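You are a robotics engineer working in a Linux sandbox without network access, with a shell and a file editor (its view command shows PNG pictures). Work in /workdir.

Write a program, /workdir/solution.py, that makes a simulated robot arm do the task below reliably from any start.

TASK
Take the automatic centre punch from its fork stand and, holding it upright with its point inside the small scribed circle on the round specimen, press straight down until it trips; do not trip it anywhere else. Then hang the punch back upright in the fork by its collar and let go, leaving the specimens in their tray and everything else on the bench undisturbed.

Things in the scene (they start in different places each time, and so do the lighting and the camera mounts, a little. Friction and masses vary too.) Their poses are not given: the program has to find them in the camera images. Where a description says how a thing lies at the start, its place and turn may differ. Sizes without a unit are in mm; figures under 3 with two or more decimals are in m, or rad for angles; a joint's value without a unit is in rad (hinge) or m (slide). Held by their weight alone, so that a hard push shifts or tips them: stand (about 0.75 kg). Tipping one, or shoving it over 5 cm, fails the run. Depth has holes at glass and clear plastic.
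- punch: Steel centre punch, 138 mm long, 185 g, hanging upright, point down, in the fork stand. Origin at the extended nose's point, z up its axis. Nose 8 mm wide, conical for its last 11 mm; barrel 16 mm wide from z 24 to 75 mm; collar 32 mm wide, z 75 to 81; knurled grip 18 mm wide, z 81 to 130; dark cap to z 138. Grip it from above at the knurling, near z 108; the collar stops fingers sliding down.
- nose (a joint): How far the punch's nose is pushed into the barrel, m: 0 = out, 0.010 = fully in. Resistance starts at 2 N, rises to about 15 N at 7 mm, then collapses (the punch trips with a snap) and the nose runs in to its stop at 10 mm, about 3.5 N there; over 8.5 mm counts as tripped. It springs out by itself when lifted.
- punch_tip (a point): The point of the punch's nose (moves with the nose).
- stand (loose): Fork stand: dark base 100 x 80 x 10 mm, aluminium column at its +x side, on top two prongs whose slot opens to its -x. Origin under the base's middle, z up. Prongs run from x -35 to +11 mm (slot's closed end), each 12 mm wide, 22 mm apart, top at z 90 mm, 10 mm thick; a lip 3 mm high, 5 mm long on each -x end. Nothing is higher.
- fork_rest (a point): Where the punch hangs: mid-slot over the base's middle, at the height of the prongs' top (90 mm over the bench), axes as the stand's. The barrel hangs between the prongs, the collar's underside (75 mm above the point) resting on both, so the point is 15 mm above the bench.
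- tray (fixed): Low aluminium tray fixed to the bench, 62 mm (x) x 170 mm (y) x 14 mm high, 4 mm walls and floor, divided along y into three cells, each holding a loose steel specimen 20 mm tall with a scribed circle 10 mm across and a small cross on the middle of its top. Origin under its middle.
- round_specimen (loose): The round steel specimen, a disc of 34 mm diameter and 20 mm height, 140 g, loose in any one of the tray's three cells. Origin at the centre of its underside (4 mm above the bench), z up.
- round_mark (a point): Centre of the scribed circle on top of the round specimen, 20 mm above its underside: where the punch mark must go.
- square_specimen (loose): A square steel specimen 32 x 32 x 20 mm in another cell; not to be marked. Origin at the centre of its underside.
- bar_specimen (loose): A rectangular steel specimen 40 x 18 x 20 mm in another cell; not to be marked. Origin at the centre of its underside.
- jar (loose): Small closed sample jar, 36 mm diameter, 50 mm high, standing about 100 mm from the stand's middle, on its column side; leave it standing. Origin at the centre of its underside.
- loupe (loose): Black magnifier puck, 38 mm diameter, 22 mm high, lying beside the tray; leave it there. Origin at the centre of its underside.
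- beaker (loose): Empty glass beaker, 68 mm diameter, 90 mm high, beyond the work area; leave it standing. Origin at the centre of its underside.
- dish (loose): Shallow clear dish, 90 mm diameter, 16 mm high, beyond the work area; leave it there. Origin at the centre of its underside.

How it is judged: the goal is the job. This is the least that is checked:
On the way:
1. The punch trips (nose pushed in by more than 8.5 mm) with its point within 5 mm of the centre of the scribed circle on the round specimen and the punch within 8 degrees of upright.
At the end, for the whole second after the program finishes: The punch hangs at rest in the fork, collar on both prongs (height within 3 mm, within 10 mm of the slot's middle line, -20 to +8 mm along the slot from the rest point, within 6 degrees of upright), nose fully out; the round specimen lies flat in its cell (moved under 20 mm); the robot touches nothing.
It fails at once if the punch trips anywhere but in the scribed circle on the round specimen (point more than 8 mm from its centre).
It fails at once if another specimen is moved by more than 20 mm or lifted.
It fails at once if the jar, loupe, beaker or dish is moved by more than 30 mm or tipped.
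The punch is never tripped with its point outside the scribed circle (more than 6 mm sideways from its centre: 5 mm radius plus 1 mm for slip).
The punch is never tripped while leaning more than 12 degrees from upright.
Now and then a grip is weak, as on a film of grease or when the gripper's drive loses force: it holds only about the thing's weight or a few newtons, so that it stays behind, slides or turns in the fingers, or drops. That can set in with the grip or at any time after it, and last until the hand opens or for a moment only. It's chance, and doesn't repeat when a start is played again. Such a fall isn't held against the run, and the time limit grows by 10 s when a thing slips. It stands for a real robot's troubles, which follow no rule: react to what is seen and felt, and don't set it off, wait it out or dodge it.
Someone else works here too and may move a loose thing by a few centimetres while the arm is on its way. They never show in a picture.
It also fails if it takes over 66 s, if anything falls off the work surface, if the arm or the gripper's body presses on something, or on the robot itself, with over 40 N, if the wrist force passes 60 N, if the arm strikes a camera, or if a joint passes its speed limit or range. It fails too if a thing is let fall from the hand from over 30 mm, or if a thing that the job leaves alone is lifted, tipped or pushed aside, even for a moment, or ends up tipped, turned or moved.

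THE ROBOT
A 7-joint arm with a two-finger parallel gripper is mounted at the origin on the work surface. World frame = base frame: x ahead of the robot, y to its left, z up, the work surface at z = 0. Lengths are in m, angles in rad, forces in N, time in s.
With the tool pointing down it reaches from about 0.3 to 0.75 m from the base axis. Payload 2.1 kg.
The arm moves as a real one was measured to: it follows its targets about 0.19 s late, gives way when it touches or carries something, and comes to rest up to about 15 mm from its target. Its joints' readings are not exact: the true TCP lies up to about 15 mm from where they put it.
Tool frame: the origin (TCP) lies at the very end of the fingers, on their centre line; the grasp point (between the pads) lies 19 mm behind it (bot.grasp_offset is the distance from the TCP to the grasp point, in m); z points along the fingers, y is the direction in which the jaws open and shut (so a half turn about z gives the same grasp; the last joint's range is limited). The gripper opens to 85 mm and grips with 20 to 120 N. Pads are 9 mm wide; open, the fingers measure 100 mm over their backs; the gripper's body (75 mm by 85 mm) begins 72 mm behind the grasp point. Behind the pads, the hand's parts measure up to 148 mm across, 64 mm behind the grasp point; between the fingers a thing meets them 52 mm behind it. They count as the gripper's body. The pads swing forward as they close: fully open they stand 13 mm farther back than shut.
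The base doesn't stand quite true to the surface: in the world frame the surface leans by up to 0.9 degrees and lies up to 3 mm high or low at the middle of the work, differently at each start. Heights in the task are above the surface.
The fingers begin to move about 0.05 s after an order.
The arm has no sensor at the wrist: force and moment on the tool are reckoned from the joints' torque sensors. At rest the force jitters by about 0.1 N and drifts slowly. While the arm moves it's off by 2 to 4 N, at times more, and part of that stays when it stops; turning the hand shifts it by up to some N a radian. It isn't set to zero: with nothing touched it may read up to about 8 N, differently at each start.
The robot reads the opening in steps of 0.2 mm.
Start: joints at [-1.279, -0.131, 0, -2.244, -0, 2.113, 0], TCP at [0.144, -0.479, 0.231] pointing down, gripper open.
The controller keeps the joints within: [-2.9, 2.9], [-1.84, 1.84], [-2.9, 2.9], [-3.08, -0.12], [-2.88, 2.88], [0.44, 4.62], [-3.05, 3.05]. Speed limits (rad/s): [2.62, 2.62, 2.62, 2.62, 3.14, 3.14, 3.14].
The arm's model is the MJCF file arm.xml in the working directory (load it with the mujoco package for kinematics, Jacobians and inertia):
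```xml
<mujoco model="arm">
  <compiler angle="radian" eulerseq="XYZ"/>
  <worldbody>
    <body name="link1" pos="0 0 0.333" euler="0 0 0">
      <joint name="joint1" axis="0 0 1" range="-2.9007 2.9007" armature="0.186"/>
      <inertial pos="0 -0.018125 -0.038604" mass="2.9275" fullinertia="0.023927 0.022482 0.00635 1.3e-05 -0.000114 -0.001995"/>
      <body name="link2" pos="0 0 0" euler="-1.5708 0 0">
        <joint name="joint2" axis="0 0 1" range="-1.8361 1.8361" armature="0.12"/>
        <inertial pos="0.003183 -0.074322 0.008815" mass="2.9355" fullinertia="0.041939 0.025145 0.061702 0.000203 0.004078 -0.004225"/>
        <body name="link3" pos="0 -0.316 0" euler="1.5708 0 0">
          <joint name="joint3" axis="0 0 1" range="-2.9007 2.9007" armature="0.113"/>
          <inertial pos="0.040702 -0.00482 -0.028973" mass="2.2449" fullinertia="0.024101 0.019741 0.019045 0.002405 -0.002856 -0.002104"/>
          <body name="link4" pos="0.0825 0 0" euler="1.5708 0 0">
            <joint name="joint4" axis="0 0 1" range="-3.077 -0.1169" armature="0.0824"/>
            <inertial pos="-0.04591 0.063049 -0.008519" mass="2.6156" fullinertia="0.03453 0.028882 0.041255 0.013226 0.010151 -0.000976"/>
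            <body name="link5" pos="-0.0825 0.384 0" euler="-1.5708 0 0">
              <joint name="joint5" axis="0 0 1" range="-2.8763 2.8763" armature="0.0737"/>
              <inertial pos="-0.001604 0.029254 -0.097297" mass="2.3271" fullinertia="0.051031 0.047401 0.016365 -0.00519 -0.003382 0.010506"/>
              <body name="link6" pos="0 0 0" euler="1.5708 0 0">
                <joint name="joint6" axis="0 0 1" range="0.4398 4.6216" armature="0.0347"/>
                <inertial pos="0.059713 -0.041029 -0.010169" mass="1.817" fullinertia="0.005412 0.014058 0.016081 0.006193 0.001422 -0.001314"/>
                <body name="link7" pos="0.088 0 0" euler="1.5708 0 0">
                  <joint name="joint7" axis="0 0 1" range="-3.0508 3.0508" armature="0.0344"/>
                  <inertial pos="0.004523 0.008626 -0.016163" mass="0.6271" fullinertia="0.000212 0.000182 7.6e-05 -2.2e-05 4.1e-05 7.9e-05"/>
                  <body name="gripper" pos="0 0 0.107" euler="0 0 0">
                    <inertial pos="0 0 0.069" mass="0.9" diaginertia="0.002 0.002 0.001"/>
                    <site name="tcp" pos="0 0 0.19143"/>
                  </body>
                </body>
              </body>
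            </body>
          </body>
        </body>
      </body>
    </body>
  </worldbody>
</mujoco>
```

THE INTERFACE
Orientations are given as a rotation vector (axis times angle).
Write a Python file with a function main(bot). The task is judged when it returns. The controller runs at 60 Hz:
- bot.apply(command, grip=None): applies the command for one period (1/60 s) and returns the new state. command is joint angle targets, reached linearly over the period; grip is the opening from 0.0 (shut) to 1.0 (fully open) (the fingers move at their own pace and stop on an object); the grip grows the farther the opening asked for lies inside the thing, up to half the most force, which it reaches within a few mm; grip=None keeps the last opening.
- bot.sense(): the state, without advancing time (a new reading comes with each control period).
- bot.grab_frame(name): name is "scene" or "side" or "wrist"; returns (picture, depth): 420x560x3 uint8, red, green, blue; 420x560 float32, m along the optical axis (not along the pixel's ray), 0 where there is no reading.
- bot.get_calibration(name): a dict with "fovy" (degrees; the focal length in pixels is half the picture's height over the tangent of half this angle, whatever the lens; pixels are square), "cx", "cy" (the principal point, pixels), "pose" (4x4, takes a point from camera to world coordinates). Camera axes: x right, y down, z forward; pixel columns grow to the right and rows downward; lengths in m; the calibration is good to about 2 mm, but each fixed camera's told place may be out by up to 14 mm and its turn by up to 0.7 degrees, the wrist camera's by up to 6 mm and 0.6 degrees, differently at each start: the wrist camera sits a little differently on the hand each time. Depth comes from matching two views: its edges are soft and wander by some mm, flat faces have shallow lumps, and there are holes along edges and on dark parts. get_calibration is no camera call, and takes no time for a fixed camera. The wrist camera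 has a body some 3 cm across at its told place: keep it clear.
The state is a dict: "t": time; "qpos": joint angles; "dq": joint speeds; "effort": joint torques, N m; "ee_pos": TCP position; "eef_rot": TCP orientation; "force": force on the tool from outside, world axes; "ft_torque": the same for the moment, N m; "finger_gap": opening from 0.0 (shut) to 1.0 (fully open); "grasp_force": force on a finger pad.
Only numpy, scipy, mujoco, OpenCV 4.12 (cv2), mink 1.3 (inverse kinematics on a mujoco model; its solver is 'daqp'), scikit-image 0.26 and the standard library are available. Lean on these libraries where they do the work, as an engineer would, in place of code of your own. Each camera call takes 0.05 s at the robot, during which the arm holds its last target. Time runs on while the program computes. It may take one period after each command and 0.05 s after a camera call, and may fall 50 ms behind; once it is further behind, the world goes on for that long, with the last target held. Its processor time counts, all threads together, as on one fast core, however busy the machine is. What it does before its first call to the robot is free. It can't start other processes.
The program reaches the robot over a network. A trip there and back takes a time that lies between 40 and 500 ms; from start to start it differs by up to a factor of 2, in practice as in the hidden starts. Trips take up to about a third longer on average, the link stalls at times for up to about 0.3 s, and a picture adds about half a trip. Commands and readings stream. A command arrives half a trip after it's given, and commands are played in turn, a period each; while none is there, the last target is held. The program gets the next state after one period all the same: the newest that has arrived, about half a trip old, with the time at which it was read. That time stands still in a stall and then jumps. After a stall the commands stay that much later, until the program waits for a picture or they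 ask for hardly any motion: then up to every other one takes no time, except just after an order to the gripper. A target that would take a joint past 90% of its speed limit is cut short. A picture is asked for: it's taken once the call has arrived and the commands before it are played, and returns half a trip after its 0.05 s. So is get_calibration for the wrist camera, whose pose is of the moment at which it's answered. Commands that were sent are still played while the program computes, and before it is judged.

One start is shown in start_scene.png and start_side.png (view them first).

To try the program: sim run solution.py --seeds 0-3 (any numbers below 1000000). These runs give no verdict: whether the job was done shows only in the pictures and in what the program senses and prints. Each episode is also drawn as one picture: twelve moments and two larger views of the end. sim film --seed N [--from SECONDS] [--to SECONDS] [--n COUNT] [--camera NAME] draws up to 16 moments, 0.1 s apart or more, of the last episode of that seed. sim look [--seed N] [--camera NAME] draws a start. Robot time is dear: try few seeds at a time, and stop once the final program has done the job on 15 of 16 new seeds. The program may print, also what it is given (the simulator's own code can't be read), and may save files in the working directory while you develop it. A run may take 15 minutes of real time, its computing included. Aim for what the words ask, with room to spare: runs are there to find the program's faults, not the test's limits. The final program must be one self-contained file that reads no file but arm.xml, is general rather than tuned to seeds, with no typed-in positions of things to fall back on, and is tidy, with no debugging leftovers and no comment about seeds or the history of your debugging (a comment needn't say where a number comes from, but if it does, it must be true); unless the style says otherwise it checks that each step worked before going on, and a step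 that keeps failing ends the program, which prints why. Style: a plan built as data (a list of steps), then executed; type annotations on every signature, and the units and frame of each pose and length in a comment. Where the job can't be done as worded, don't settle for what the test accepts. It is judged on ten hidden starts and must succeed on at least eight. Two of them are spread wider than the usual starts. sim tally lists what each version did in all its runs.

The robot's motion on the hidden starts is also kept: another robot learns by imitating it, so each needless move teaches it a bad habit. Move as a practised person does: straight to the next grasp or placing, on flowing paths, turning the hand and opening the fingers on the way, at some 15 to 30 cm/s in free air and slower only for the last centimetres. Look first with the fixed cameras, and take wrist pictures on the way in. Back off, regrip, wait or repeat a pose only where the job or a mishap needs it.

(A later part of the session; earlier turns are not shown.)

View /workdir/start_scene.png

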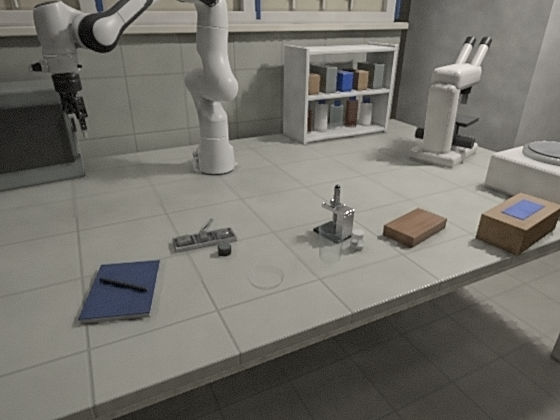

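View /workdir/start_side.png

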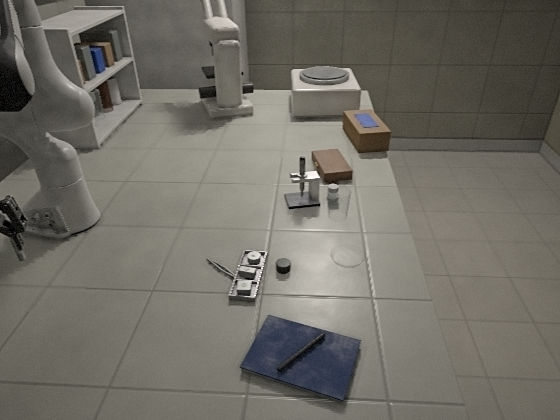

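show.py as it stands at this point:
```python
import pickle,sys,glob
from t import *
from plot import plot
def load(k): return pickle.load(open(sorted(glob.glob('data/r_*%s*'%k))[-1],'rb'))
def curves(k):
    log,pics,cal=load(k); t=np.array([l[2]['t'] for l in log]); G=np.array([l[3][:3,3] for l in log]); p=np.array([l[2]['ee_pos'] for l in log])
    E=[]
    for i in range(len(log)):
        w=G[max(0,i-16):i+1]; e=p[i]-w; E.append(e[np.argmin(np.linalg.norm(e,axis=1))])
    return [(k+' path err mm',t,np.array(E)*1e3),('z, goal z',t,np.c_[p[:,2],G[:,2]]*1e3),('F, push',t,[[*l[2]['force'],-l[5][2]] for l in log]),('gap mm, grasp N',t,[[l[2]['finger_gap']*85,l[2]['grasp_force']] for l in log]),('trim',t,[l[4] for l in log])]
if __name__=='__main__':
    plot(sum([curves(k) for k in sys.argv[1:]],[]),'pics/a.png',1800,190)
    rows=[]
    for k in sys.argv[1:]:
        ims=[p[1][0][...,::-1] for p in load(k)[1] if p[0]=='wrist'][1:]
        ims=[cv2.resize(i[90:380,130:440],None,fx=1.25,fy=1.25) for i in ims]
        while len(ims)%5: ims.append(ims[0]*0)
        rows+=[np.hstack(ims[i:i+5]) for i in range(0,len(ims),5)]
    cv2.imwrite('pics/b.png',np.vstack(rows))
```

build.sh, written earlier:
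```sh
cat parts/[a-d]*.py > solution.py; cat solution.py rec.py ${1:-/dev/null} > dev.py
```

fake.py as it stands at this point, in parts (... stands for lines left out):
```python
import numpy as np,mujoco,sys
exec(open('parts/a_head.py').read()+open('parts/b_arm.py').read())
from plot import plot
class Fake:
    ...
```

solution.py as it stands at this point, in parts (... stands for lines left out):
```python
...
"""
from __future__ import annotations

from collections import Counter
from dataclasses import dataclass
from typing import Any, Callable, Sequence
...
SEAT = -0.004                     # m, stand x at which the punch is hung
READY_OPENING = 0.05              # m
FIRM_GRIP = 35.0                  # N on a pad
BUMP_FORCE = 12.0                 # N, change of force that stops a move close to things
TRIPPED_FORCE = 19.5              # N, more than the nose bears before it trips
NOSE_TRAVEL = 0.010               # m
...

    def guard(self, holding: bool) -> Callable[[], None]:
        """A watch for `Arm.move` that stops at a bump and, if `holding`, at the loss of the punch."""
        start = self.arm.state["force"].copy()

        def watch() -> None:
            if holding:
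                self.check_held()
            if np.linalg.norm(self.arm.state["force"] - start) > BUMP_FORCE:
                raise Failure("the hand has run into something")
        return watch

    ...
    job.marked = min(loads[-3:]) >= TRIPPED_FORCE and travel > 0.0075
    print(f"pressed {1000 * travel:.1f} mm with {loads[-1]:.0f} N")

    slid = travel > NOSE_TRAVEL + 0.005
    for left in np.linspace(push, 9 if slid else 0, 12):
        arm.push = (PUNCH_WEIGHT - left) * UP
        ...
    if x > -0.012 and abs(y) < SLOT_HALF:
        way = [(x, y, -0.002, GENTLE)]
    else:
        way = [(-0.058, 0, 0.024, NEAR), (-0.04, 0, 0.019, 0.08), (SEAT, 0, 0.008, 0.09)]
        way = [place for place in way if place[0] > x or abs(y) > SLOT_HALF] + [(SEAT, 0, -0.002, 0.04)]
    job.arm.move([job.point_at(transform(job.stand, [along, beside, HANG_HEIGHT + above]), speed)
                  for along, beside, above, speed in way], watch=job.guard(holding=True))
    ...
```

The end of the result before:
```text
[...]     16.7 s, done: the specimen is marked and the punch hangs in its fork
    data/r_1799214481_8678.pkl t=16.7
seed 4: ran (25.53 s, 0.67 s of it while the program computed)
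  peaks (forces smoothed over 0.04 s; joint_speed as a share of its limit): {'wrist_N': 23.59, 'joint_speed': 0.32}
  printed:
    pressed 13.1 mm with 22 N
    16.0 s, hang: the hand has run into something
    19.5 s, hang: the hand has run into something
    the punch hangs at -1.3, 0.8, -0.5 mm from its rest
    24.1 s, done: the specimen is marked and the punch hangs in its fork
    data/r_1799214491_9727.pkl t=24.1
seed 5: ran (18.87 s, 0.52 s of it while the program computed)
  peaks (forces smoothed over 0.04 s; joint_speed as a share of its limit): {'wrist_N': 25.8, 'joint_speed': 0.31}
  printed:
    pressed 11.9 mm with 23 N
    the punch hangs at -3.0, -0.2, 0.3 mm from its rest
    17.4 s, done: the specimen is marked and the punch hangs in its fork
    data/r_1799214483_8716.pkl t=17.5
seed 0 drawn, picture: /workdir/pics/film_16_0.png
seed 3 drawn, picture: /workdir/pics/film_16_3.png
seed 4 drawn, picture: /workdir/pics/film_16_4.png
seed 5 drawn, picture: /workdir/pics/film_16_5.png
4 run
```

```bash
cd /workdir; python show.py 7702 9727
```

View /workdir/pics/a.png

View /workdir/pics/b.png

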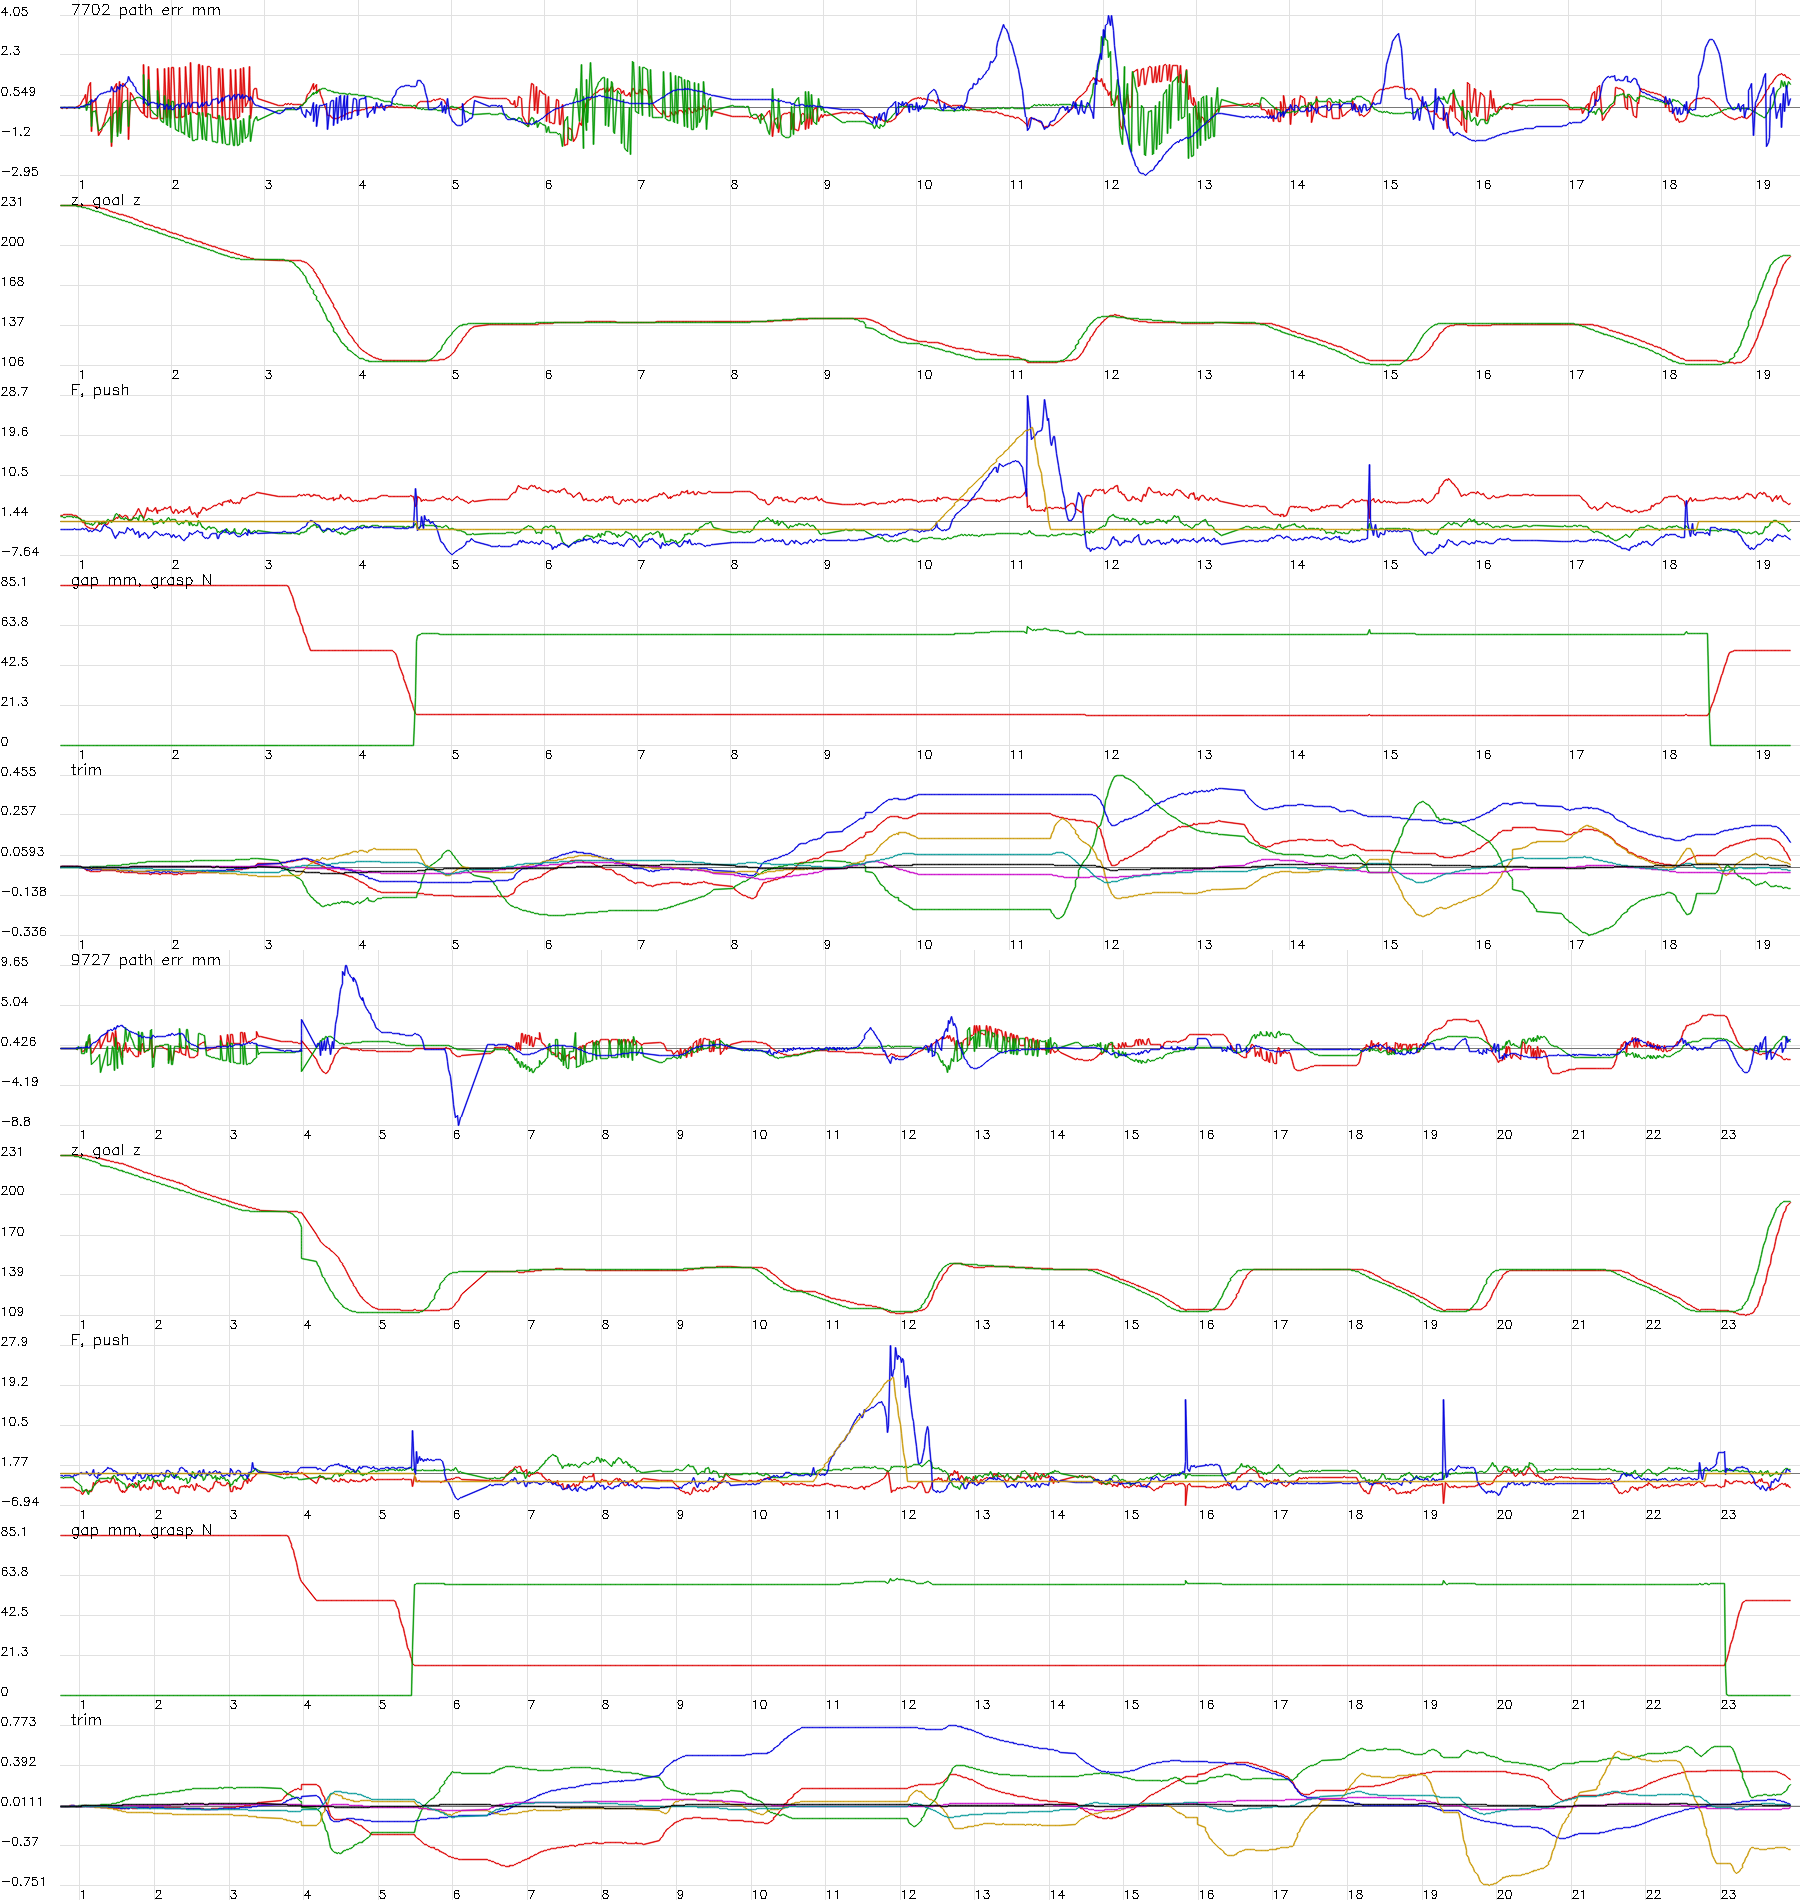

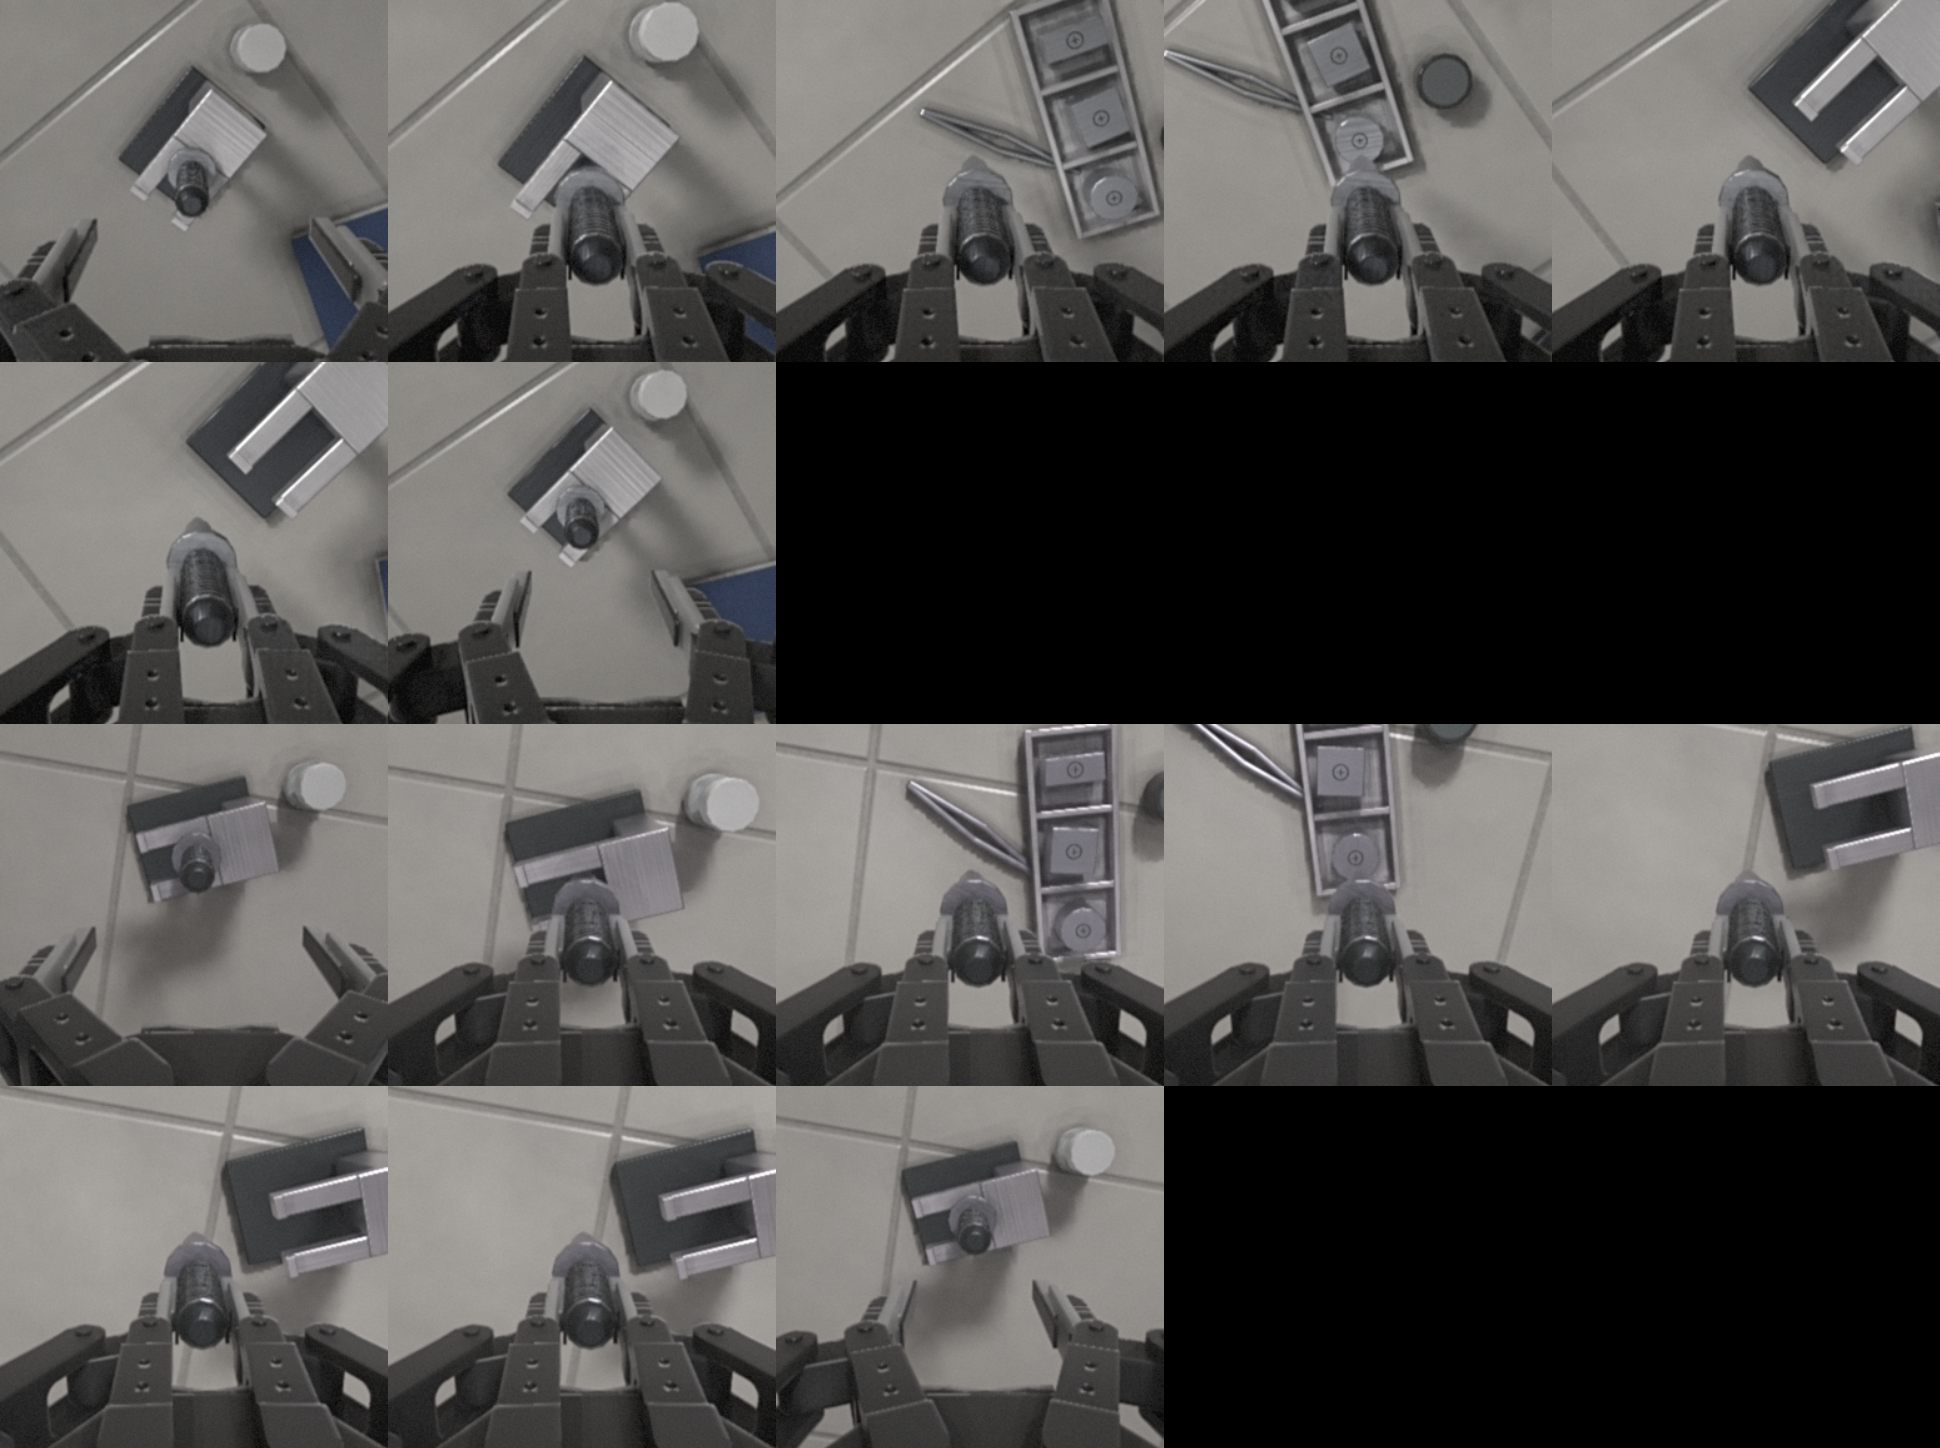

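```bash
cd /workdir; python - <<'E'
s=open('parts/d_job.py').read()
s=s.replace('''        start = self.arm.state["force"].copy()
''','''        start, recent = self.arm.state["force"].copy(), deque([0.0], maxlen=6)
''').replace('''            if np.linalg.norm(self.arm.state["force"] - start) > BUMP_FORCE:
''','''            recent.append(np.linalg.norm(self.arm.state["force"] - start))
            if min(recent) > BUMP_FORCE:
''').replace("BUMP_FORCE = 12.0                 # N, change of force","BUMP_FORCE = 11.0                 # N, lasting change of force")
s=s.replace("(SEAT, 0, 0.008, 0.09)]","(SEAT, 0, 0.006, 0.09)]").replace("[(SEAT, 0, -0.002, 0.04)]","[(SEAT, 0, -0.002, 0.025)]")
s=s.replace("slid = travel > NOSE_TRAVEL + 0.005","slid = travel > NOSE_TRAVEL + 0.0065")
open('parts/d_job.py','w').write(s)
s=open('parts/a_head.py').read()
s=s.replace("import Counter","import Counter, deque"); open('parts/a_head.py','w').write(s)
E
cat > hook.py <<'E'
import sys as _sys
def _step():
    f=_sys._getframe()
    while f:
        if f.f_back and 'todo' in f.f_back.f_locals: return f.f_code.co_name
        f=f.f_back
def _mk(step,after,width,dur):
    S=dict(n=0,on=None,done=False)
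    def hook(r,grip):
        if S['done']: return grip
        if S['on'] is None and _step()==step:
            S['n']+=1
            if S['n']>after: S['on']=0; print('INJECT',r.sense()['t'])
        if S['on'] is None: return grip
        S['on']+=1
        if grip is not None and grip>.22 and S['on']>1: S['done']=True; return grip
        if S['on']>dur: S['done']=True; return 0.
        return width/.085
    return hook
E
mk(){ (cat solution.py rec.py hook.py; echo "_HOOK=_mk($2)") > $1.py; }
sh build.sh; mk d1 "'carry_to_tray',70,.021,14"; mk d2 "'carry_to_tray',70,.0178,9999";  mk d3 "'carry_to_fork',55,.021,14"
sim run d1.py --seeds 6,7; sim run d2.py --seeds 8; sim run d3.py --seeds 9
```

```text
seed 6: ran (15.71 s, 0.92 s of it while the program computed)
  peaks (forces smoothed over 0.04 s; joint_speed as a share of its limit): {'wrist_N': 3.25, 'joint_speed': 0.39}
  printed:
    INJECT 6.6
    7.2 s, carry_to_tray: the punch has left the fingers
    8.5 s, pick_up: there is no free way to the dropped punch
    9.5 s, pick_up: there is no free way to the dropped punch
    10.7 s, pick_up: there is no free way to the dropped punch
    14.3 s, pick_up: the punch has rolled on
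    giving up: pick_up keeps failing
    data/r_1799214543_8665.pkl t=14.3
seed 7: ran (25.31 s, 0.8 s of it while the program computed)
  peaks (forces smoothed over 0.04 s; joint_speed as a share of its limit): {'wrist_N': 34.13, 'joint_speed': 0.57}
  printed:
    INJECT 7.6
    8.3 s, carry_to_tray: the punch has left the fingers
    18.9 s, hang: the hand has run into something
    21.6 s, carry_to_fork: the fork is not where it was expected
    22.3 s, carry_to_fork: the fork is not where it was expected
    23.1 s, carry_to_fork: the fork is not where it was expected
    23.9 s, carry_to_fork: the fork is not where it was expected
    giving up: carry_to_fork keeps failing
    data/r_1799214555_6506.pkl t=23.9
seed 6 drawn, picture: /workdir/pics/film_18_6.png
seed 7 drawn, picture: /workdir/pics/film_18_7.png
2 run
seed 8: ran (20.3 s, 0.5 s of it while the program computed)
  peaks (forces smoothed over 0.04 s; joint_speed as a share of its limit): {'wrist_N': 23.53, 'joint_speed': 0.27}
  printed:
    INJECT 6.8583
    pressed 18.5 mm with 22 N
    the fingers slid while pressing; gripping afresh
    the punch hangs at -4.5, 1.2, 0.0 mm from its rest
    18.9 s, done: the specimen is marked and the punch hangs in its fork
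    data/r_1799214581_1762.pkl t=18.9
seed 8 drawn, picture: /workdir/pics/film_19_8.png
1 run
seed 9: ran (34.88 s, 1.12 s of it while the program computed)
  peaks (forces smoothed over 0.04 s; joint_speed as a share of its limit): {'wrist_N': 24.75, 'joint_speed': 0.73}
  printed:
    pressed 12.0 mm with 24 N
    INJECT 12.5333
    13.3 s, carry_to_fork: the punch has left the fingers
    14.8 s, pick_up: there is no free way to the dropped punch
    28.5 s, hang: the hand has run into something
    31.7 s, carry_to_fork: the fork is not where it was expected
    32.5 s, carry_to_fork: the fork is not where it was expected
    33.4 s, carry_to_fork: the fork is not where it was expected
    giving up: carry_to_fork keeps failing
    data/r_1799214624_8517.pkl t=33.4
seed 9 drawn, picture: /workdir/pics/film_20_9.png
1 run
```

View /workdir/pics/film_18_7.png

```bash
cd /workdir; cat > sheet.py <<'E'
from show import *
rows=[]
for k,a in [x.split(':') for x in sys.argv[1:]]:
    P=[p for p in load(k)[1] if p[0]=='wrist'][int(a):]
    ims=[cv2.putText(cv2.resize(p[1][0][...,::-1],None,fx=.7,fy=.7),'%d t=%.1f'%(i+int(a),p[2]['t']),(5,20),0,.6,(0,255,255)) for i,p in enumerate(P)][:10]
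    while len(ims)%5: ims.append(ims[0]*0)
    rows+=[np.hstack(ims[i:i+5]) for i in range(0,len(ims),5)]
cv2.imwrite('pics/b.png',np.vstack(rows))
E
python sheet.py 8665:3 6506:3 8517:5; python show.py 1762 >/dev/null; python sheet.py 8665:3 6506:3 8517:5
```

View /workdir/pics/b.png

View /workdir/pics/a.png

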